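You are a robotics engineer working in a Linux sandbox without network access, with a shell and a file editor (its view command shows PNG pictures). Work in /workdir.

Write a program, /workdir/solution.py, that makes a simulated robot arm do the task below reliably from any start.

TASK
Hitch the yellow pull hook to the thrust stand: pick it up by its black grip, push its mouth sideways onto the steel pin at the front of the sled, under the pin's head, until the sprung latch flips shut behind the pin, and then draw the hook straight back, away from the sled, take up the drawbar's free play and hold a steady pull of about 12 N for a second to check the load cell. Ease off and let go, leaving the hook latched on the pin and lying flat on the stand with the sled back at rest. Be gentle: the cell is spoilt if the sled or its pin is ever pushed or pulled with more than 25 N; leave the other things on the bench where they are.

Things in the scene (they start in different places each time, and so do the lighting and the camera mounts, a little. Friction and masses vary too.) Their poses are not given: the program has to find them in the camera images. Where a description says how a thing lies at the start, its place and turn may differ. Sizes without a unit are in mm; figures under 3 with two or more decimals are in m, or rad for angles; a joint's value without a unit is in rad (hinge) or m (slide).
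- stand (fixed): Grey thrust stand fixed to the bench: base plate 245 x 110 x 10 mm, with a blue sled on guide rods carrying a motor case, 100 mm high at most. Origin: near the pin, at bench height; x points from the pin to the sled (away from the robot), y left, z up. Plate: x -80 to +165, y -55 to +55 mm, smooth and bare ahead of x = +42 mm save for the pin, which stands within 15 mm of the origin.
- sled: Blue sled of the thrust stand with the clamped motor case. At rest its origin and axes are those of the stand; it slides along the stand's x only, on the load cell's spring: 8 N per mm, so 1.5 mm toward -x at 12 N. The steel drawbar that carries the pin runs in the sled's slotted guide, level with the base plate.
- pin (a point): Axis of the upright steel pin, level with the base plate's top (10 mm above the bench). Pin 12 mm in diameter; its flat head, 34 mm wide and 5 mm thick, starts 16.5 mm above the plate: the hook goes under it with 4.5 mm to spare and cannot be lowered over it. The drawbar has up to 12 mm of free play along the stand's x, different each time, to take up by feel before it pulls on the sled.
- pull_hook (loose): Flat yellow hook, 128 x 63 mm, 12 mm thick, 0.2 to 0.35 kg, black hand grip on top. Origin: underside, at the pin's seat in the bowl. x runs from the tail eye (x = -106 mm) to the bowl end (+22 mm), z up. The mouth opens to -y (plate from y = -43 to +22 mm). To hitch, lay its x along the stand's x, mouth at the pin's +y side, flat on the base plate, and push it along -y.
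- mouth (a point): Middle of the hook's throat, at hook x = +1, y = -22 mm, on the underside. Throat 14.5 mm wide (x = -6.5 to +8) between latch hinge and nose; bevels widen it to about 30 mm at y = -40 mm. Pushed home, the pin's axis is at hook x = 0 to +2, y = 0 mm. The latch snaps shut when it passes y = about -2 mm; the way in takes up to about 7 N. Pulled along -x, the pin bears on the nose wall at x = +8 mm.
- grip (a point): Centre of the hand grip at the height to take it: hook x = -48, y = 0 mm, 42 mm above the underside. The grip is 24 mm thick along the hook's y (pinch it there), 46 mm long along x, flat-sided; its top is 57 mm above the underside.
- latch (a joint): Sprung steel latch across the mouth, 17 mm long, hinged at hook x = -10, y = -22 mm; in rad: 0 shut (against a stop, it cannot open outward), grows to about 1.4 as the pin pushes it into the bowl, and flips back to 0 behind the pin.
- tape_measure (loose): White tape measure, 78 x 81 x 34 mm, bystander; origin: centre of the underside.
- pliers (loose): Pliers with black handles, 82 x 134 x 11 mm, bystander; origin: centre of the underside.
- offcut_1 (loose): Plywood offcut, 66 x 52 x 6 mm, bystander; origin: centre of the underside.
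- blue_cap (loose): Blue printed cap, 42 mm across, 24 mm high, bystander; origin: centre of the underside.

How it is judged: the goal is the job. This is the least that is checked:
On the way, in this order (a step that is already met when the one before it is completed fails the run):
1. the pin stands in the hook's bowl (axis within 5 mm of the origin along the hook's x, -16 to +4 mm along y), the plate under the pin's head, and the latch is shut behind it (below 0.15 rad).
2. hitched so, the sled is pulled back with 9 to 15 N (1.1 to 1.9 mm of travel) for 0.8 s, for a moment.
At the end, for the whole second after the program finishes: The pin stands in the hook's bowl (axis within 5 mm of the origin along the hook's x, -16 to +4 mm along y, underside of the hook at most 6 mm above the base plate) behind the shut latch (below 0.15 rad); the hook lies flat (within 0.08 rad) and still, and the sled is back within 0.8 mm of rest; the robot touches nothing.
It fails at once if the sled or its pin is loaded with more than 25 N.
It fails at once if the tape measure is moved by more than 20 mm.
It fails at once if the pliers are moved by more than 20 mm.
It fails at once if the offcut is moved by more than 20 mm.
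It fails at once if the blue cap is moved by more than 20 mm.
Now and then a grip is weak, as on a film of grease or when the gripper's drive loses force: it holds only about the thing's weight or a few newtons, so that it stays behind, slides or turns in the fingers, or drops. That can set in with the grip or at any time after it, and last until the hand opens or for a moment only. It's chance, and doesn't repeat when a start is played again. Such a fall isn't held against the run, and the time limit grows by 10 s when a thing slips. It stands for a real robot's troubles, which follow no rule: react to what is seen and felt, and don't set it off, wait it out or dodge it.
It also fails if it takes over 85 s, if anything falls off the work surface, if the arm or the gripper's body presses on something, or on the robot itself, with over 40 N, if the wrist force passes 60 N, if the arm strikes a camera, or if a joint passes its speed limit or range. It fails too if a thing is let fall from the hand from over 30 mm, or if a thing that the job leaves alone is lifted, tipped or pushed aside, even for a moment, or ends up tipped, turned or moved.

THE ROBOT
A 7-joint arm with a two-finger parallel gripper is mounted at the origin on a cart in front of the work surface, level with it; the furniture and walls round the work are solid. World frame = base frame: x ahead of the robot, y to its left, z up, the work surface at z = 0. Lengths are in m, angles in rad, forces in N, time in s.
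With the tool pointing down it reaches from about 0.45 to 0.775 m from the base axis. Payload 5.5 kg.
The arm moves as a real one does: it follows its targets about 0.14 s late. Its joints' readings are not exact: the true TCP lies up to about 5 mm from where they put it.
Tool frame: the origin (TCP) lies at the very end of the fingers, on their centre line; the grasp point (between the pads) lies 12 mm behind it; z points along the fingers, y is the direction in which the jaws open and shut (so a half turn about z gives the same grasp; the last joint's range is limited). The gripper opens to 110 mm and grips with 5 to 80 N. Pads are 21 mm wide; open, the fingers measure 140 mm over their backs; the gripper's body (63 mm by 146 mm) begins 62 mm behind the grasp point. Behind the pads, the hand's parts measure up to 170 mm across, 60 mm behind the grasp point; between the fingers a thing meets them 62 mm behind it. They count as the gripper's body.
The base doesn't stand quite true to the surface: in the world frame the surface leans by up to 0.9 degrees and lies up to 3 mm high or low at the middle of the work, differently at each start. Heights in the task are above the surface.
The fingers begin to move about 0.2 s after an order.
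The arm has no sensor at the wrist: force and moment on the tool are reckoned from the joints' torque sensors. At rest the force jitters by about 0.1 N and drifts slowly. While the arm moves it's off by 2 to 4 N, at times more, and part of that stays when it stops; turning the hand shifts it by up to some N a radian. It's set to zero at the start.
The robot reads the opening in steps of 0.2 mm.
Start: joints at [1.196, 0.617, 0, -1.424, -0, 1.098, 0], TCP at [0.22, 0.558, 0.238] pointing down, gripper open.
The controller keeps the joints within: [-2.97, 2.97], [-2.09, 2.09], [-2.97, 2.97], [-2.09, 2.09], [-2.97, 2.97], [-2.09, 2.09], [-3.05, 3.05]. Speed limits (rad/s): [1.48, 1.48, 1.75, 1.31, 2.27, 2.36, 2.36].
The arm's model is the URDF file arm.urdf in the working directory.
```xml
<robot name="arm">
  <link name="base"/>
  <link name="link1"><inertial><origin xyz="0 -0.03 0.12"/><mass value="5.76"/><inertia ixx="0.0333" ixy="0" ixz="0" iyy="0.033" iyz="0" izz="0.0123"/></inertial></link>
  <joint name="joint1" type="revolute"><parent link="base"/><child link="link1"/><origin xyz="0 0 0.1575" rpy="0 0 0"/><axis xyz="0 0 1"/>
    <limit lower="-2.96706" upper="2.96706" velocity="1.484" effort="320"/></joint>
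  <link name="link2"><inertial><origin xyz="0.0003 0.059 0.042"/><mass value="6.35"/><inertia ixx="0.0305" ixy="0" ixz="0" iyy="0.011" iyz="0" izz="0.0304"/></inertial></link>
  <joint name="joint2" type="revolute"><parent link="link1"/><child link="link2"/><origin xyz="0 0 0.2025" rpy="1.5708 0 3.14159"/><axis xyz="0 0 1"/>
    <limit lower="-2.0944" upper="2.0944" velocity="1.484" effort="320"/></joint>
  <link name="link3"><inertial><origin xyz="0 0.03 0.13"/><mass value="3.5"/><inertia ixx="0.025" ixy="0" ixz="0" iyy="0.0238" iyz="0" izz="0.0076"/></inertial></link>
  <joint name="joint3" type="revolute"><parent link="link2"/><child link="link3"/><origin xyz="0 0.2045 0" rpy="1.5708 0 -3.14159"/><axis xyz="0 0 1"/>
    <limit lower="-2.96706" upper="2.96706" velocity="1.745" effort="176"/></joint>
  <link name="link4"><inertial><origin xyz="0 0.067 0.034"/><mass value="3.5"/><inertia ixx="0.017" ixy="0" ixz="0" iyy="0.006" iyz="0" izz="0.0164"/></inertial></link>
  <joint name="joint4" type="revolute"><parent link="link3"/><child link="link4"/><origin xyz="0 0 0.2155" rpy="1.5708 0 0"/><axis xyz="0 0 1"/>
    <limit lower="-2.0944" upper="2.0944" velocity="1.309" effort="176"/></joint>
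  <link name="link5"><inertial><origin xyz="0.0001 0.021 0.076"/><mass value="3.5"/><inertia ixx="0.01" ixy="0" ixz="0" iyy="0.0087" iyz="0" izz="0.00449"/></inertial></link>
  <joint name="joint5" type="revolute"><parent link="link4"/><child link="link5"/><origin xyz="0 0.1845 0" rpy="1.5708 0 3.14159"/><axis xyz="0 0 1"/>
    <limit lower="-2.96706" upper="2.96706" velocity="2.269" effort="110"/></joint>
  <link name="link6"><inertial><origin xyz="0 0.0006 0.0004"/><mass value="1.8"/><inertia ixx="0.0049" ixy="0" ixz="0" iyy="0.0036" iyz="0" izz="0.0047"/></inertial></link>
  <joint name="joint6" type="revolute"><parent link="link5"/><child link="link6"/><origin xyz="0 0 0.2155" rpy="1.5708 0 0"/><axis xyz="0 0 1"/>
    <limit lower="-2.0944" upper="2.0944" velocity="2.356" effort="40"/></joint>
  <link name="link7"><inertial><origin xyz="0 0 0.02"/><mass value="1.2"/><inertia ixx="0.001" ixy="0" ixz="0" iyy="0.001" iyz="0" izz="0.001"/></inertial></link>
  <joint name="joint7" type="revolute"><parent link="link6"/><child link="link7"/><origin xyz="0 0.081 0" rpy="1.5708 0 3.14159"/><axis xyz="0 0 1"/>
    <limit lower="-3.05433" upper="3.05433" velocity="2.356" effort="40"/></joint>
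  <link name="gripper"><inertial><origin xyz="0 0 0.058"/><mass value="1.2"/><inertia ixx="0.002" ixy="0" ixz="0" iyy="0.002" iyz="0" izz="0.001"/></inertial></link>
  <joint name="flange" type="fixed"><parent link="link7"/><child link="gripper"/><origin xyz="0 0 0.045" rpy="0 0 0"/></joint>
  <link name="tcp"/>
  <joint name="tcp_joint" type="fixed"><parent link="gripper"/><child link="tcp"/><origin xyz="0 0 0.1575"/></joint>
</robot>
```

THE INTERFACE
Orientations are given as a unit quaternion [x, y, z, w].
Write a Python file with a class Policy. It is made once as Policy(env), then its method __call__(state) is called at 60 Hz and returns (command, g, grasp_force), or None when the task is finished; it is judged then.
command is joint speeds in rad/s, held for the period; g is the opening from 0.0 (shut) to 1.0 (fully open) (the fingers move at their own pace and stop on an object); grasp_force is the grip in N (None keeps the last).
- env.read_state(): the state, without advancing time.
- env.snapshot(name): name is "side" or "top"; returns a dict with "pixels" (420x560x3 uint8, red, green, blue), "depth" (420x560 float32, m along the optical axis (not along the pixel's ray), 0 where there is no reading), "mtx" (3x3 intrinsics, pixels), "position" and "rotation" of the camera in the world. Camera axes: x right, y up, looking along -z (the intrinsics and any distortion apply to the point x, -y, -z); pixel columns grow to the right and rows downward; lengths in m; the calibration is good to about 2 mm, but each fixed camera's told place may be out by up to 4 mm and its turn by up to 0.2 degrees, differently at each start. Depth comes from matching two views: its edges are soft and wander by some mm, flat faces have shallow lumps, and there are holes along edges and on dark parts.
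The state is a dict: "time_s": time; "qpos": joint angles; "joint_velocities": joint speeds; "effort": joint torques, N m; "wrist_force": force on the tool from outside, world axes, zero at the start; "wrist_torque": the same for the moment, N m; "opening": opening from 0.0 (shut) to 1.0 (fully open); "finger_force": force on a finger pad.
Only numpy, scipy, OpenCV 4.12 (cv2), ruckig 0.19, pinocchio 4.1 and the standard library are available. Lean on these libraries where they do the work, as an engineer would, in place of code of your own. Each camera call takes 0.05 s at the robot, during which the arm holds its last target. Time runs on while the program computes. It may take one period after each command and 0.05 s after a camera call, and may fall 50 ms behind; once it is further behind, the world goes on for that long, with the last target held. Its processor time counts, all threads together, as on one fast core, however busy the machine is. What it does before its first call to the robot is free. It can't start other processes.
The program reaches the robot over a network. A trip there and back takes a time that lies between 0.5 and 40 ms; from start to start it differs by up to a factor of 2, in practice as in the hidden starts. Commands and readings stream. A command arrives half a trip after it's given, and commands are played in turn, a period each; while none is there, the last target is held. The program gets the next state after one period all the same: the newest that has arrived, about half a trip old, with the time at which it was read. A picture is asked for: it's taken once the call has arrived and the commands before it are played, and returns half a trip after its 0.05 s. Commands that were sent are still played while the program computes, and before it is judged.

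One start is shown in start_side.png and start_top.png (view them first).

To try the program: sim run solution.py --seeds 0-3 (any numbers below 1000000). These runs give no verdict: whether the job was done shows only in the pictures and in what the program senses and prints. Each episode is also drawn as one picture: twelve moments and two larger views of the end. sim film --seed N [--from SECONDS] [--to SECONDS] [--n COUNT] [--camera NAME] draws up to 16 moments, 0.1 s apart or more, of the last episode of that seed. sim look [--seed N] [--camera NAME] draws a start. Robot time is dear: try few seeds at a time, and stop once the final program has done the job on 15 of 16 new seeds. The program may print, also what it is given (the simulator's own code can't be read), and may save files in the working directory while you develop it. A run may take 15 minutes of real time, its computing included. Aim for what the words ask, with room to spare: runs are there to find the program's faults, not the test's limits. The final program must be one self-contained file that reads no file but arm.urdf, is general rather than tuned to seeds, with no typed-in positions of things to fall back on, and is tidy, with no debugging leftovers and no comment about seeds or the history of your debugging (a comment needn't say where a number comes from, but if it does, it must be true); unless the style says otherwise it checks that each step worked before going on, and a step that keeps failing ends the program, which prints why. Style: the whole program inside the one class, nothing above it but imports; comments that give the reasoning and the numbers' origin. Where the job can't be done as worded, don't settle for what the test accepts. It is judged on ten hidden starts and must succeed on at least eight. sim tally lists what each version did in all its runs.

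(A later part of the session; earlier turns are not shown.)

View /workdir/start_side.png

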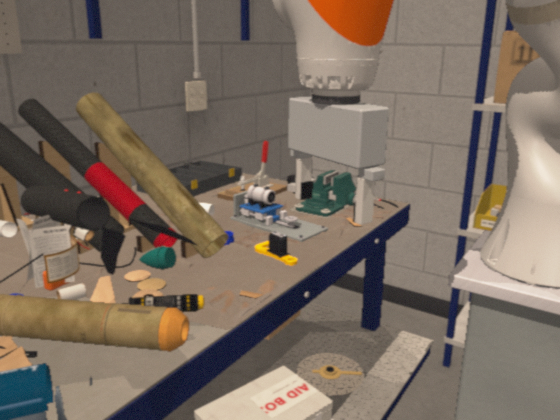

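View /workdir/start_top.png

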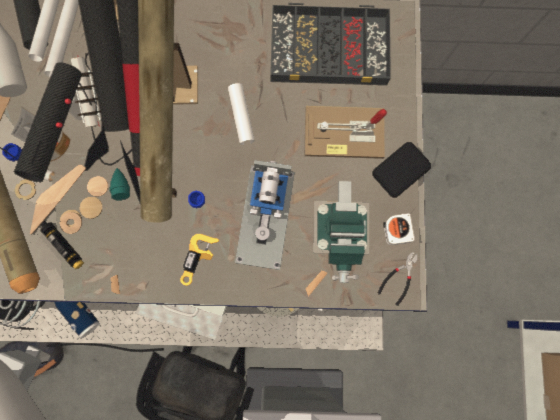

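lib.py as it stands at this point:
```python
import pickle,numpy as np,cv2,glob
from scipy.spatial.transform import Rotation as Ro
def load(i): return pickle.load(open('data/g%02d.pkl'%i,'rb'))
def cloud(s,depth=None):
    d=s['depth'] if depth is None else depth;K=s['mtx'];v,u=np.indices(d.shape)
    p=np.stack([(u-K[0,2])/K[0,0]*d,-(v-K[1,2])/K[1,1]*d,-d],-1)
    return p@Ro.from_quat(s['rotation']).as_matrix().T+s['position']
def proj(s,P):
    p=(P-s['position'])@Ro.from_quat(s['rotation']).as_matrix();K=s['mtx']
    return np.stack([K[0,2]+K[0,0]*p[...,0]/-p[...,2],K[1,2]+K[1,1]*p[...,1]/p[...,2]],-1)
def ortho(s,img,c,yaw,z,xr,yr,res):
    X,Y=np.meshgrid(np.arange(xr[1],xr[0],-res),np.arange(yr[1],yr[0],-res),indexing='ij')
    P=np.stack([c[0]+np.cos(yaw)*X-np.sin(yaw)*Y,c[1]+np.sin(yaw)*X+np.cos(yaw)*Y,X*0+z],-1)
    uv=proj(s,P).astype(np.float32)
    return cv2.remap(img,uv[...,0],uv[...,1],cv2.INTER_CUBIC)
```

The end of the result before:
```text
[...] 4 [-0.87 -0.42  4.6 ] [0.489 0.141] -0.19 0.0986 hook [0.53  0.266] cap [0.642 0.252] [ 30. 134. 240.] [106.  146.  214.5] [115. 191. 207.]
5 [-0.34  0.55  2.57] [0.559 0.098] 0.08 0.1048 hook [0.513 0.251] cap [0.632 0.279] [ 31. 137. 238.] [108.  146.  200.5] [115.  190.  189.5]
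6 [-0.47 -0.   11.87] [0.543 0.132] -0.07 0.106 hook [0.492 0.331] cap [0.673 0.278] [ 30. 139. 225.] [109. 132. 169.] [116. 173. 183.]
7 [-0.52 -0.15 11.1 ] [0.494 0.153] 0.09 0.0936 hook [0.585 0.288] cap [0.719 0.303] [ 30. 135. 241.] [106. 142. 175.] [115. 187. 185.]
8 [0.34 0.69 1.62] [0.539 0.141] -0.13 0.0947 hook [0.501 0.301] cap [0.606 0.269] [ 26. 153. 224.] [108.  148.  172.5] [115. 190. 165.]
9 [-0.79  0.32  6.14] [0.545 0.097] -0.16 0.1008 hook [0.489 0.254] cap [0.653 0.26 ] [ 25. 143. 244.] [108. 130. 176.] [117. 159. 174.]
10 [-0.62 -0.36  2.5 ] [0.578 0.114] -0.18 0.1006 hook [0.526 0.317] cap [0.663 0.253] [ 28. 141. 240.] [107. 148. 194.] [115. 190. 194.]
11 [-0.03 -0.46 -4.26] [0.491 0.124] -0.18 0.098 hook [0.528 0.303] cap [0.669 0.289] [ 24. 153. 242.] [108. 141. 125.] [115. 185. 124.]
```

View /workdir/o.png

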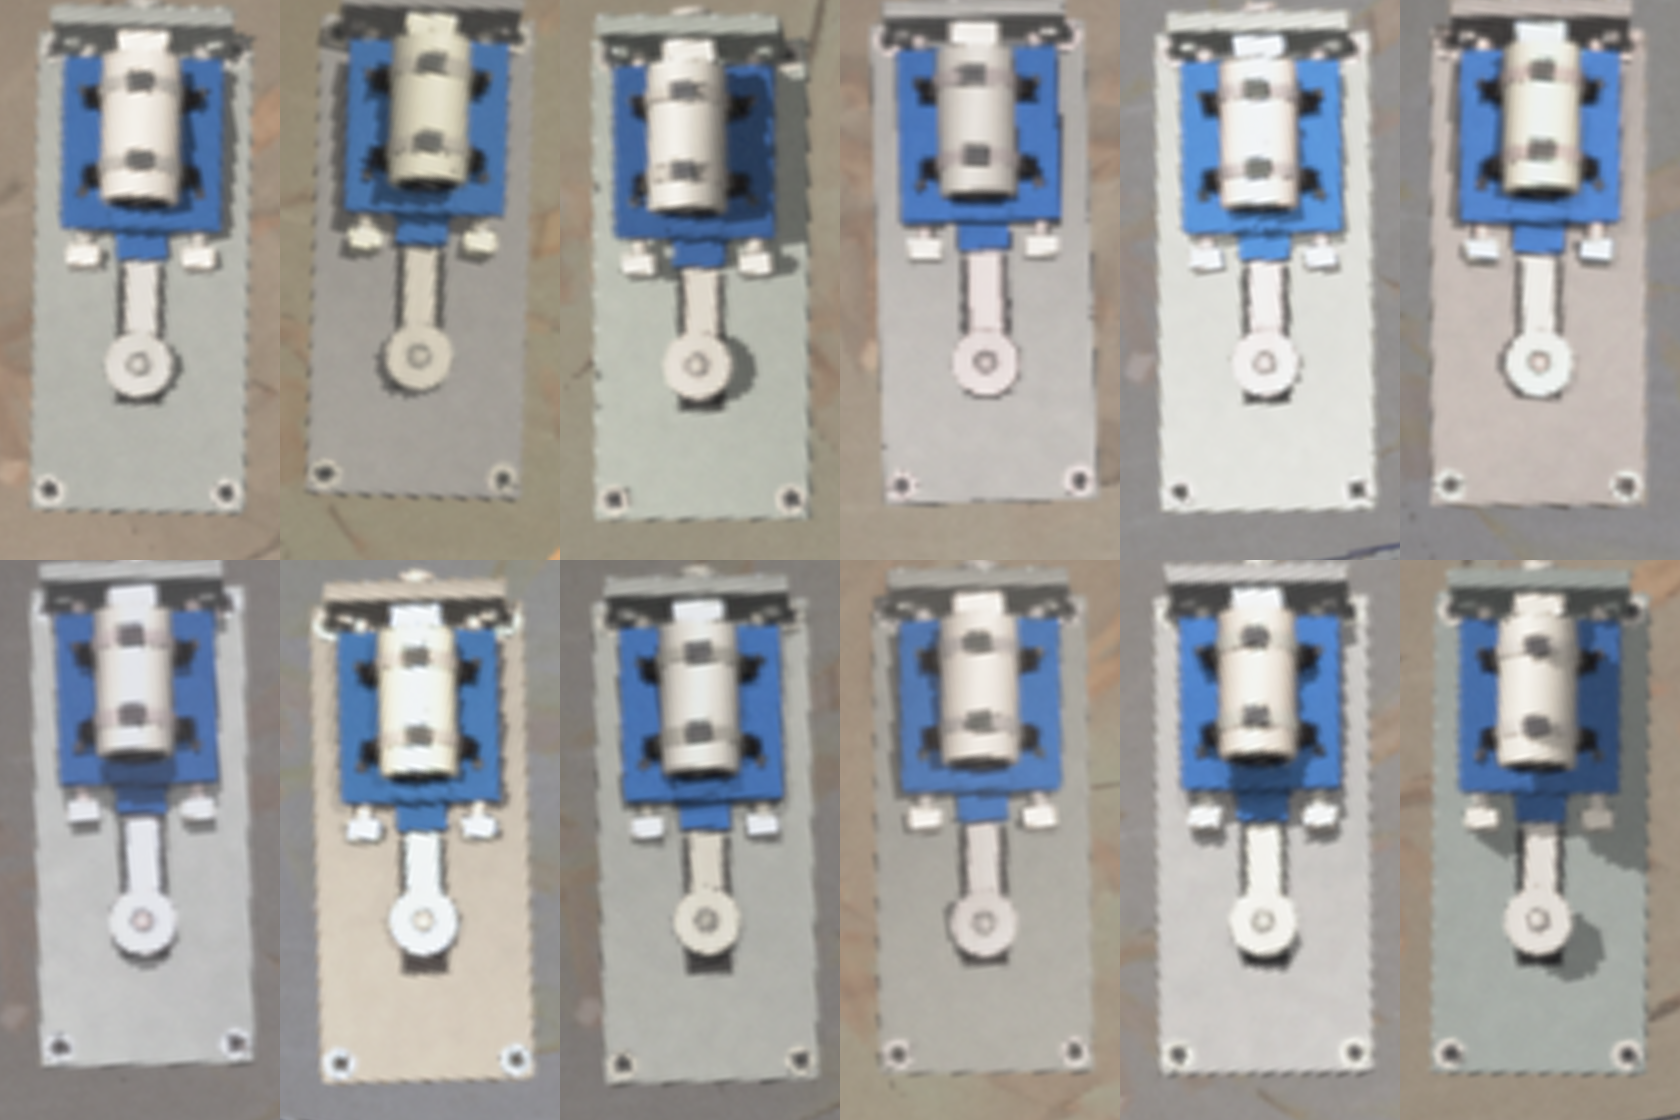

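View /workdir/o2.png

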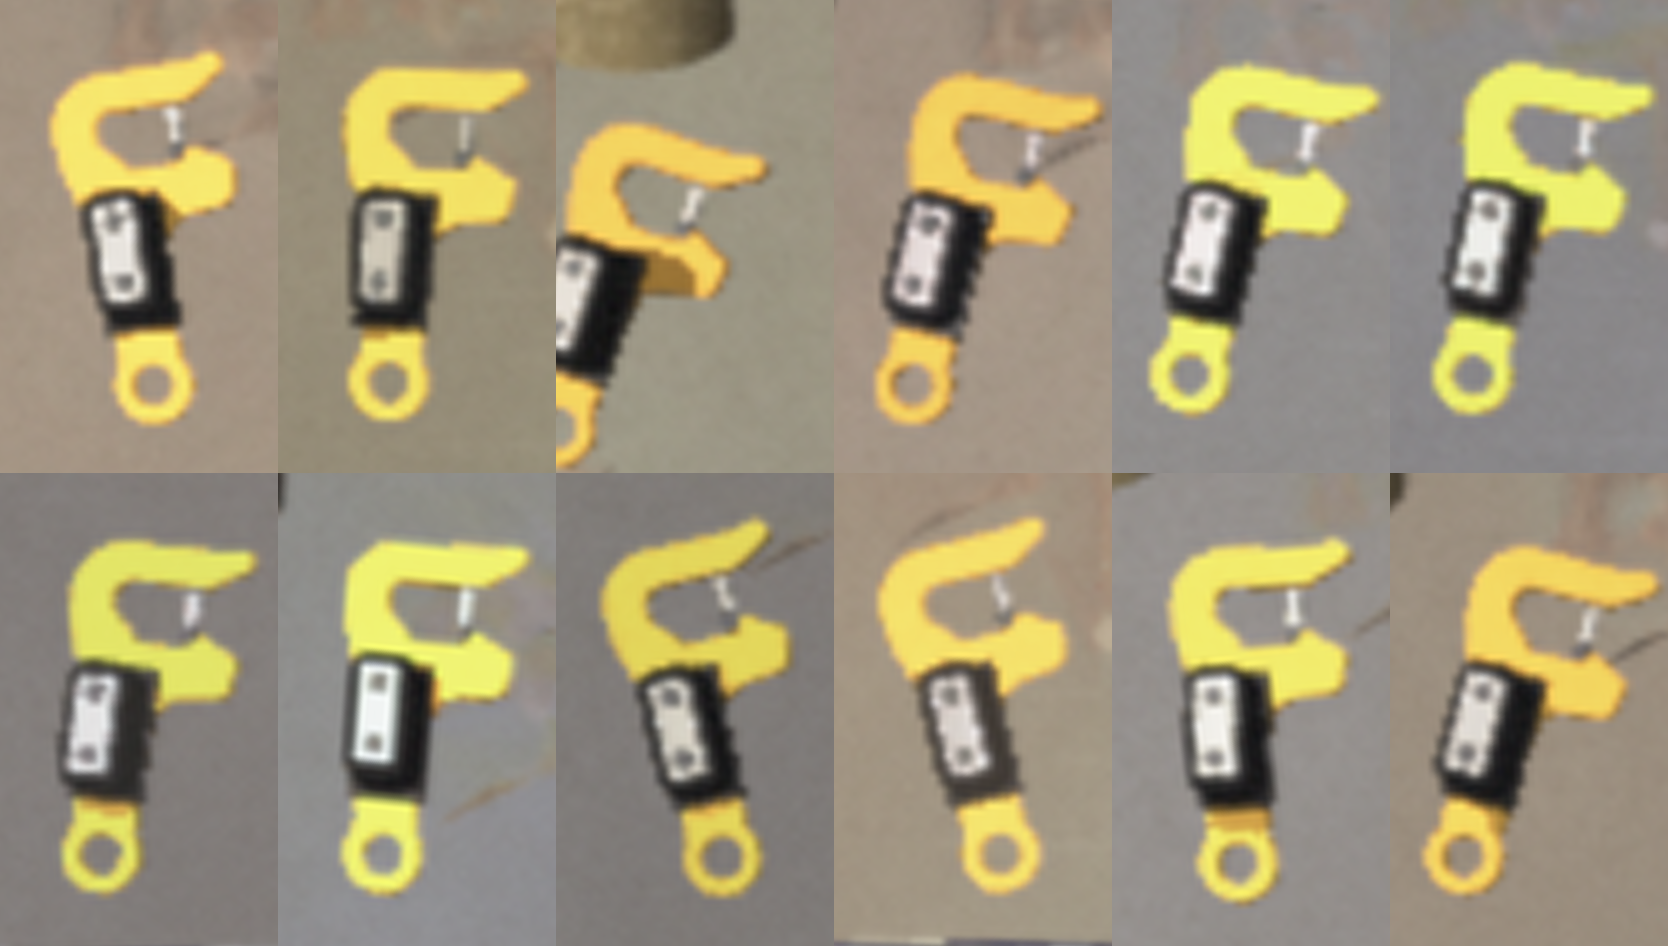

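```bash
cd /workdir; cat > v.py <<'E'
from lib import *
import scipy.ndimage as ni
from scipy.optimize import minimize
hk=[(.53,.284),(.513,.261),(.525,.355),(.526,.295),(.53,.266),(.513,.251),(.492,.331),(.585,.288),(.501,.301),(.489,.254),(.526,.317),(.528,.303)]
pins=[(0.545,0.128,-.18),(0.569,0.106,.21),(0.532,0.213,-.17),(0.498,0.145,0),(0.489,0.141,-.19),(0.559,0.098,.08),(0.543,0.132,-.07),(0.494,0.153,.09),(0.539,0.141,-.13),(0.545,0.097,-.16),(0.578,0.114,-.18),(0.491,0.124,-.18)]
def avg(poses,z,xr,yr,feat,ref):
    D=[load(i)['top'] for i in range(12)];I=[np.mean([t['pixels'] for t in d],0).astype(np.float32) for d in D];F=[feat(x) for x in I]
    T=ortho(D[ref][0],F[ref],poses[ref],poses[ref][2],z,xr,yr,.001)
    for it in range(3):
        for i in range(12):
            f=lambda p:-np.corrcoef(ortho(D[i][0],F[i],p[:2]/1e3,p[2]/100,z,xr,yr,.001).ravel(),T.ravel())[0,1]
            p0=np.array(poses[i])*[1e3,1e3,100]
            r=minimize(f,p0,method='Nelder-Mead',options=dict(initial_simplex=np.vstack([p0,p0+np.eye(3)*5]),xatol=.03))
            poses[i]=r.x/[1e3,1e3,100]
        T=np.mean([ortho(D[i][0],F[i],poses[i],poses[i][2],z,xr,yr,.001) for i in range(12)],0)
    print(np.round(poses,4))
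    im=np.mean([ortho(D[i][0],I[i],poses[i],poses[i][2],z,xr,yr,.0002) for i in range(12)],0)[:,:,::-1].clip(0,255).astype(np.uint8).copy()
    for k in range(0,im.shape[0],50): cv2.line(im,(0,k),(9999,k),(255,0,0),1);cv2.putText(im,str(round(xr[1]*1000-k*.2)),(0,k),0,.4,(0,0,255))
    for k in range(0,im.shape[1],50): cv2.line(im,(k,0),(k,9999),(255,0,0),1);cv2.putText(im,str(round(yr[1]*1000-k*.2)),(k,12),0,.4,(0,0,255))
    return im
ps=[np.array([x+.028,y+.007,0.]) for x,y in hk];ps[1]=np.array([.513+.0235,.261+.003,-.075])
a=avg(ps,.012,(-.12,.04),(-.06,.04),lambda x:np.clip(np.minimum(x[...,0],x[...,1])-x[...,2],30,110),1)
b=avg([np.array(p) for p in pins],.012,(-.1,.06),(-.07,.07),lambda x:(lambda g:g-ni.gaussian_filter(g,2))(x.mean(2)),3)
cv2.imwrite('o.png',np.hstack([a[:800],b[:800]]))
E
python v.py
```

View /workdir/o.png

```text
[[ 0.5528  0.2932  0.1473]
 [ 0.5365  0.264  -0.075 ]
 [ 0.5708  0.385   0.2467]
 [ 0.5462  0.294  -0.2455]
 [ 0.5546  0.2668 -0.2425]
 [ 0.5378  0.2518 -0.2219]
 [ 0.5166  0.3349 -0.1285]
 [ 0.6112  0.293  -0.103 ]
 [ 0.5223  0.3109  0.2166]
 [ 0.5121  0.2653  0.2251]
 [ 0.548   0.3231  0.0148]
 [ 0.5479  0.3011 -0.2692]]
[[ 5.443e-01  1.325e-01 -2.297e-01]
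 [ 5.727e-01  1.107e-01  1.431e-01]
 [ 5.274e-01  2.194e-01 -1.979e-01]
 [ 4.982e-01  1.450e-01 -1.000e-04]
 [ 4.858e-01  1.431e-01 -2.046e-01]
 [ 5.603e-01  1.019e-01  4.460e-02]
 [ 5.442e-01  1.342e-01 -8.220e-02]
 [ 4.873e-01  1.536e-01  8.160e-02]
 [ 5.322e-01  1.416e-01 -1.418e-01]
 [ 5.427e-01  9.870e-02 -1.744e-01]
 [ 5.762e-01  1.163e-01 -2.049e-01]
 [ 4.875e-01  1.288e-01 -2.203e-01]]
```

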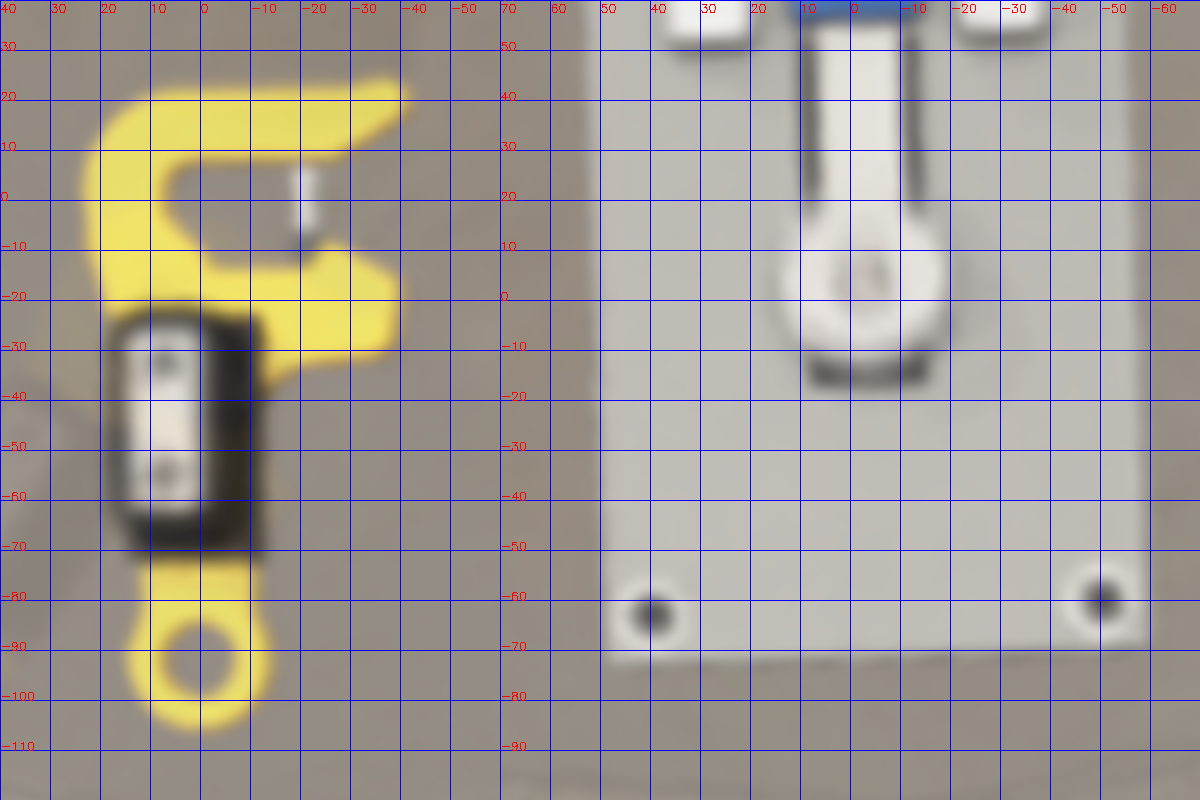

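```bash
cd /workdir; cat > part_head.py <<'E'
import cv2
import numpy as np
import pinocchio as pin
from scipy import ndimage, optimize
from scipy.spatial.transform import Rotation


class Policy:
    DT = 1 / 60
    MM = 1e-3

    # Outline of the hook's plate (x, y in mm), traced from top-camera pictures and squared with
    # the task's sizes. The tail eye is a ring of 14 and 7.5 mm radius about x = -92.
    OUTLINE = np.array([
        (22, -28), (23, -37), (22, -41), (18, -41), (8, -26), (8, 1), (5, 6), (0, 7), (-4, 6),
        (-13, -2), (-13, -22), (-7, -24), (-7, -26), (-15, -39), (-30, -37), (-32, -16),
        (-37, -12), (-83, -10.5), (-92, -14), (-99, -12), (-104, -7), (-106, 0), (-104, 7),
        (-99, 12), (-92, 14), (-83, 10.5), (-45, 13), (-20, 19), (0, 22), (11, 21), (19, 15),
        (22, 7)]) * MM
    CIRCLE = np.c_[np.cos(np.arange(24) * np.pi / 12), np.sin(np.arange(24) * np.pi / 12)]
    EYE = (CIRCLE[::2] * 7.5 + (-92, 0)) * MM
    HOOK_THICKNESS = 12 * MM
    GRIP = np.array([-48, 0, 42]) * MM
    PLATE_TOP = 10 * MM
    HEAD_TOP = 31.5 * MM
    HEAD_RADIUS = 17 * MM
E
cat > part_vision.py <<'E'

    # ------------------------------------------------------------------ geometry

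    @staticmethod
    def pose(x=0.0, y=0.0, z=0.0, roll=0.0, pitch=0.0, yaw=0.0):
        return pin.SE3(pin.rpy.rpyToMatrix(roll, pitch, yaw), np.array([x, y, z], float))

    @staticmethod
    def place(frame, xy, z):
        """World points of the points xy at height z in a frame."""
        return xy @ frame.rotation[:, :2].T + z * frame.rotation[:, 2] + frame.translation

    @staticmethod
    def minimise(cost, steps):
        """Local search about zero, in units of the given first steps."""
        steps = np.array(steps, float)
        simplex = np.vstack([np.zeros(len(steps)), np.eye(len(steps))])
        best = optimize.minimize(
            lambda u: cost(u * steps), simplex[0], method="Nelder-Mead",
            options=dict(initial_simplex=simplex, xatol=0.03, fatol=1.0, maxfev=300))
        return best.x * steps, best.fun

    # ------------------------------------------------------------------ vision

    def photograph(self, name, count=2):
        """Mean of a few pictures, which tames the noise in colour and depth."""
        shots = [self.env.snapshot(name) for _ in range(count)]
        depths = np.array([s["depth"] for s in shots])
        rgb = np.mean([s["pixels"] for s in shots], axis=0, dtype=np.float32)
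        red, green, blue = cv2.split(rgb)
        # A ratio, so that shadows hardly count: about 0.1 on the bench and 0.45 on the hook.
        yellow = (np.minimum(red, green) - blue) / (np.maximum(red, green) + 20)
        return dict(rgb=rgb, yellow=np.clip((yellow - 0.15) / 0.27, 0, 1),
                    depth=depths.sum(0) / np.maximum((depths > 0).sum(0), 1),
                    mtx=shots[0]["mtx"], position=shots[0]["position"],
                    axes=Rotation.from_quat(shots[0]["rotation"]).as_matrix() * (1, -1, -1))

    @staticmethod
    def project(view, points):
        rays = (points - view["position"]) @ view["axes"] @ view["mtx"].T
        return rays[..., :2] / rays[..., 2:]

    @staticmethod
    def cloud(view):
        rows, cols = np.indices(view["depth"].shape)
        pixels = np.stack([cols, rows, np.ones_like(rows)], axis=-1)
        rays = pixels @ (view["axes"] @ np.linalg.inv(view["mtx"])).T
        return view["position"] + rays * view["depth"][..., None]

    def sample(self, view, image, points):
        uv = self.project(view, points).astype(np.float32)
        return cv2.remap(image, uv.reshape(-1, uv.shape[-2], 2), None, cv2.INTER_CUBIC)

    def find_bench(self, view):
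        """The bench's frame and each pixel's height above it (NaN out of reach).

        Depth gives the lean well, but its level wanders by more than the 3 mm that the task
        allows the bench, so the frame is put at z = 0 in the middle of the points used.
        """
        points = self.cloud(view)
        reach = np.hypot(points[..., 0], points[..., 1])
        near = (reach > 0.4) & (reach < 0.9) & (points[..., 0] > 0.3) & (view["depth"] > 0)
        flat = points[near & (np.abs(points[..., 2]) < 0.025)][::3]
        middle = flat[:, :2].mean(0)
        design = np.c_[flat[:, :2] - middle, np.ones(len(flat))]
        plane = np.array([0, 0, np.median(flat[:, 2])])
        for band in (10, 8, 6, 5, 4, 4, 4, 4):
            keep = np.abs(flat[:, 2] - design @ plane) < band * self.MM
            plane = np.linalg.lstsq(design[keep], flat[keep, 2], rcond=None)[0]
        height = points[..., 2] - (points[..., :2] - middle) @ plane[:2] - plane[2]
        bench = self.pose(z=-middle @ plane[:2], roll=plane[1], pitch=-plane[0])
        return bench, points, np.where(near, height, np.nan)

    def find_stand(self, view, points, height):
        """The stand's frame: roughly from the sled and the pin's head, then from dark marks."""
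        red, green, blue = cv2.split(view["rgb"])
        # The sled is the only large blue thing that stands higher than the 24 mm cap.
        sled = (blue > 1.5 * red) & (blue > green) & (blue > 50) & (height > 0.03)
        labels, count = ndimage.label(ndimage.binary_dilation(sled, iterations=3))
        if count == 0:
            raise RuntimeError("the blue sled is not to be seen")
        sled &= labels == 1 + np.argmax(np.bincount(labels[sled])[1:])
        centre = points[sled][:, :2].mean(0)

        # The head is a disc 21 mm above the bare plate, about 100 mm in front of the sled.
        level = np.nan_to_num(height).astype(np.float32)
        disc = cv2.blur((np.abs(level - self.HEAD_TOP) < 0.009).astype(np.float32), (9, 9))
        disc -= cv2.blur((level > 0.021).astype(np.float32), (25, 25))
        away = centre - points[..., :2]
        distance = np.linalg.norm(away, axis=-1)
        disc[(distance < 0.08) | (distance > 0.13) | (away[..., 0] < 0.6 * distance)] = -1
        head = points[disc >= disc.max() - 0.05][:, :2].mean(0)
        rough = self.bench * self.pose(*head, yaw=np.arctan2(*(centre - head)[::-1]))

        # Marks, as measured in pictures: two bolt sockets and the gaps beside the drawbar.
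        dark = self.darkness(view)
        bolts = np.array([(-71, 45), (-71, -45)]) * self.MM
        gaps = np.array([(x, y) for x in range(32, 57, 4) for y in (-10, 10)]) * self.MM

        def cost(shift):
            frame = rough * self.pose(shift[0], shift[1], yaw=shift[2])
            marks = np.vstack([self.place(frame, bolts, 0.013), self.place(frame, gaps, 0.010)])
            seen = self.sample(view, dark, marks)[0]
            return -seen[:2].mean() - seen[2:].mean()

        starts = [np.array([x * self.MM, y * self.MM, yaw]) for x in range(-18, 19, 3)
                  for y in range(-9, 10, 3) for yaw in np.linspace(-0.15, 0.15, 11)]
        start = min(starts, key=cost)
        shift, score = self.minimise(lambda d: cost(start + d), (0.002, 0.002, 0.02))
        if score > -0.25:
            raise RuntimeError("the stand's plate is not to be seen in front of the sled")
        shift += start
        return rough * self.pose(shift[0], shift[1], yaw=shift[2])

    @staticmethod
    def darkness(view):
        """How much darker than their surroundings small marks are, whatever the lighting."""
        grey = np.log(view["rgb"].mean(axis=2) + 10)
        marks = cv2.morphologyEx(grey, cv2.MORPH_BLACKHAT, np.ones((5, 5), np.uint8))
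        return cv2.GaussianBlur(marks, (0, 0), 0.6)

    def find_pin(self, view):
        """The pin's x on the stand, from the rim of its head and the 10 mm boss in its middle."""
        places = np.arange(-17, 17, 0.25) * self.MM
        centres = np.c_[places, 0 * places][:, None]
        colour = np.log(view["rgb"] + 10)

        def ring(radius):
            points = self.place(self.stand, centres + radius * self.CIRCLE, self.HEAD_TOP)
            return self.sample(view, colour, points)

        rim = ring(self.HEAD_RADIUS - 0.0015) - ring(self.HEAD_RADIUS + 0.0015)
        rim = np.sqrt(np.linalg.norm(rim, axis=2)).mean(axis=1)
        boss = (ring(0.009) + ring(0.001) - 2 * ring(0.005)).mean(axis=(1, 2))
        return places[np.argmax(ndimage.gaussian_filter1d(rim + boss, 2))]

    def block(self, frame, xs, ys, zs):
        corners = np.array([(x, y) for x in xs for y in ys]) * self.MM
        return np.vstack([self.place(frame, corners, z * self.MM) for z in zs])

    def hook_misfit(self, view, about, covers=()):
        """A function that tells how ill a pose of the hook near `about` explains the yellow seen.

        It draws the plate, blanks what the grip and the convex `covers` hide, and returns one
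        minus the correlation with the picture.
        """
        fine = 4
        outline = self.project(view, self.place(about, self.OUTLINE, 0.006))
        low = np.maximum(outline.min(0).astype(int) - 12, 0)
        high = np.minimum(outline.max(0).astype(int) + 13, view["yellow"].shape[::-1])
        if np.any(high - low < 12):
            raise RuntimeError("the hook is out of the camera's view")
        seen = cv2.GaussianBlur(view["yellow"][low[1]:high[1], low[0]:high[0]], (0, 0), 0.6)
        size = seen.shape[::-1]

        def corners(points):
            return np.int32(((self.project(view, points) - low + 0.5) * fine - 0.5) * 16 + 0.5)

        hulls = [cv2.convexHull(corners(points)) for points in covers]

        def misfit(hook):
            canvas = np.zeros((size[1] * fine, size[0] * fine), np.uint8)
            for z in np.linspace(0, self.HOOK_THICKNESS, 4):
                rings = [corners(self.place(hook, ring, z)) for ring in (self.OUTLINE, self.EYE)]
                cv2.fillPoly(canvas, rings, 255, shift=4)
            grip = cv2.convexHull(corners(self.block(hook, (-71, -25), (-12, 12), (12, 57))))
            for hull in [grip] + hulls:
                cv2.fillConvexPoly(canvas, hull, 0, shift=4)
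            drawn = cv2.resize(canvas, size, interpolation=cv2.INTER_AREA).astype(np.float32)
            drawn = cv2.GaussianBlur(drawn, (0, 0), 0.9)
            return 1 - float(cv2.matchTemplate(seen, drawn, cv2.TM_CCOEFF_NORMED)[0, 0])

        return misfit

    def fit_hook(self, view, guess, covers=(), **steps):
        """Refine a pose of the hook in the named directions; it turns about its grip."""
        misfit = self.hook_misfit(view, guess, covers)
        pivot = self.pose(*self.GRIP)

        def moved(values):
            return guess * pivot * self.pose(**dict(zip(steps, values))) * pivot.inverse()

        values, worst = self.minimise(lambda v: misfit(moved(v)), list(steps.values()))
        return moved(values), dict(zip(steps, values)), worst

    def spot_hook(self, view):
        """The hook's rough pose: its outline at every turn, slid over a map of the yellow."""
        cell, half = 2.5 * self.MM, 32
        xs, ys = np.arange(0.3, 0.85, cell), np.arange(-0.5, 0.6, cell)
        grid = np.stack(np.meshgrid(xs, ys), axis=-1)
        chart = self.sample(view, view["yellow"], self.place(self.bench, grid, 0.012))
        pivot = self.pose(self.GRIP[0]).inverse()
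        found = []
        for yaw in np.arange(-np.pi / 2, np.pi / 2, 0.13):
            frame = self.pose(yaw=yaw) * pivot
            stencil = np.zeros((2 * half + 1,) * 2, np.float32)
            rings = [self.place(frame, ring, 0)[:, :2] for ring in (self.OUTLINE, self.EYE)]
            cv2.fillPoly(stencil, [np.int32(r / cell + half + 0.5) for r in rings], 1)
            grip = self.block(frame, (-71, -25), (-15, 15), (0,))[:, :2]
            cv2.fillConvexPoly(stencil, cv2.convexHull(np.int32(grip / cell + half + 0.5)), 0)
            _, score, _, (i, j) = cv2.minMaxLoc(cv2.matchTemplate(chart, stencil, cv2.TM_CCOEFF))
            found.append((score, self.pose(xs[i + half], ys[j + half]) * frame))
        return self.bench * max(found, key=lambda item: item[0])[1]
E
cat part_head.py part_vision.py > vis.py; cat > tv.py <<'E'
from lib import *
import time,vis,pinocchio as pin
class Env:
    def __init__(s,d): s.d=d;s.k=0
    def snapshot(s,n): s.k+=1;return s.d[n][s.k%len(s.d[n])]
ims=[];sides=[]
for i in range(12):
    p=vis.Policy();p.env=Env(load(i));t=time.process_time()
    v=p.photograph('top',4);p.bench,pts,h=p.find_bench(v);p.stand=p.find_stand(v,pts,h);px=p.find_pin(v);t1=time.process_time()
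    g=p.spot_hook(v);t2=time.process_time();H,d,w=p.fit_hook(v,g,x=.003,y=.003,yaw=.05);t3=time.process_time()
    sv=p.photograph('side');H2,d2,w2=p.fit_hook(sv,H,x=.004,z=.004);H3,d3,w3=p.fit_hook(sv,H2,x=.003,z=.003,pitch=.03)
    f=lambda T:np.r_[T.translation*1e3,np.degrees(pin.rpy.matrixToRpy(T.rotation))].round(1)
    print(i,f(p.stand),round(px*1e3,1),f(H)[[0,1,5]],round(w,3),{k:round(x*1e3,1) for k,x in d2.items()},round(w2,3),round(d3['pitch'],3),np.round([t1-t,t2-t1,t3-t2],2))
    def crop(v,T,zs,extra=[]):
        c=p.project(v,T.act(np.array([-.04,0,0.]))).astype(int)-35;im=cv2.resize(v['rgb'][c[1]:c[1]+70,c[0]:c[0]+70,::-1].astype(np.uint8),None,fx=4,fy=4,interpolation=cv2.INTER_CUBIC)
        for P in zs: cv2.polylines(im,[np.int32(((p.project(v,P)-c+.5)*4-.5)*16)],True,(0,0,255),1,cv2.LINE_AA,4)
        return im
    ims.append(np.vstack([crop(v,H,[p.place(H,p.OUTLINE,.012)]),crop(sv,H2,[p.place(H2,p.OUTLINE,.012)]),crop(v,p.stand*p.pose(.02),[p.place(p.stand,p.CIRCLE*.017+[px,0],.0315),p.place(p.stand,np.array([(-.08,-.055),(-.08,.055),(.16,.055),(.16,-.055)]),.01)])]))
cv2.imwrite('o.png',np.vstack([np.hstack(ims[:6]),np.hstack(ims[6:])]))
E
python tv.py
```

View /workdir/o.png

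```text
0 [ 5.526e+02  1.275e+02 -3.000e-01  4.000e-01  2.000e-01 -1.120e+01] -8.5 [552.4 294.    9. ] 0.026 {'x': np.float64(-3.9), 'z': np.float64(-2.1)} 0.025 0.004 [0.15 0.05 0.04]
1 [5.828e+02 1.094e+02 3.000e-01 1.000e-01 9.000e-01 1.030e+01] -12.5 [536.3 264.8  -4. ] 0.02 {'x': np.float64(-2.9), 'z': np.float64(5.6)} 0.021 -0.004 [0.15 0.04 0.05]
2 [ 5.356e+02  2.145e+02  1.000e-01  6.000e-01 -1.000e-01 -9.200e+00] -5.0 [545.5 386.3 -18.6] 0.036 {'x': np.float64(-0.1), 'z': np.float64(-1.8)} 0.077 0.016 [0.14 0.05 0.05]
3 [ 5.082e+02  1.419e+02 -1.000e+00 -1.000e-01 -7.000e-01  1.900e+00] -11.2 [546.4 294.8 -14.1] 0.027 {'x': np.float64(0.8), 'z': np.float64(1.8)} 0.044 -0.002 [0.14 0.05 0.05]
4 [494.3 138.    1.6  -0.5   0.7  -9.8] -7.2 [554.5 267.7 -13.7] 0.019 {'x': np.float64(1.6), 'z': np.float64(2.4)} 0.035 0.006 [0.13 0.05 0.04]
5 [ 5.701e+02  9.940e+01 -8.000e-01  6.000e-01  1.000e-01  4.600e+00] -11.2 [537.7 252.8 -12.4] 0.022 {'x': np.float64(-1.8), 'z': np.float64(4.0)} 0.035 -0.006 [0.09 0.03 0.03]
6 [ 5.536e+02  1.305e+02  4.000e-01 -0.000e+00  6.000e-01 -2.600e+00] -9.8 [516.6 335.8  -7.3] 0.022 {'x': np.float64(-1.5), 'z': np.float64(6.4)} 0.031 0.0 [0.13 0.05 0.04]
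7 [ 4.959e+02  1.510e+02  9.000e-01 -1.000e-01  5.000e-01  6.600e+00] -1.2 [611.4 294.5  -5.4] 0.031 {'x': np.float64(-5.1), 'z': np.float64(7.7)} 0.137 0.011 [0.13 0.05 0.05]
8 [ 5.405e+02  1.375e+02 -1.000e+00  7.000e-01 -4.000e-01 -6.200e+00] -1.0 [521.9 311.3  12.5] 0.027 {'x': np.float64(-0.6), 'z': np.float64(4.5)} 0.038 -0.003 [0.1  0.03 0.04]
9 [ 5.509e+02  9.430e+01 -1.000e-01  3.000e-01  7.000e-01 -7.900e+00] -7.2 [511.4 266.2  13.3] 0.019 {'x': np.float64(0.4), 'z': np.float64(0.6)} 0.027 -0.006 [0.13 0.05 0.04]
10 [ 5.841e+02  1.113e+02  7.000e-01 -5.000e-01  5.000e-01 -9.900e+00] -6.8 [547.9 324.2   1.3] 0.03 {'x': np.float64(-1.6), 'z': np.float64(-6.8)} 0.038 0.004 [0.13 0.04 0.04]
11 [ 4.956e+02  1.237e+02  3.000e-01 -4.000e-01 -1.000e-01 -1.080e+01] -5.2 [548.1 302.  -15.2] 0.025 {'x': np.float64(17.8), 'z': np.float64(-4.1)} 0.018 -0.0 [0.13 0.04 0.05]
```

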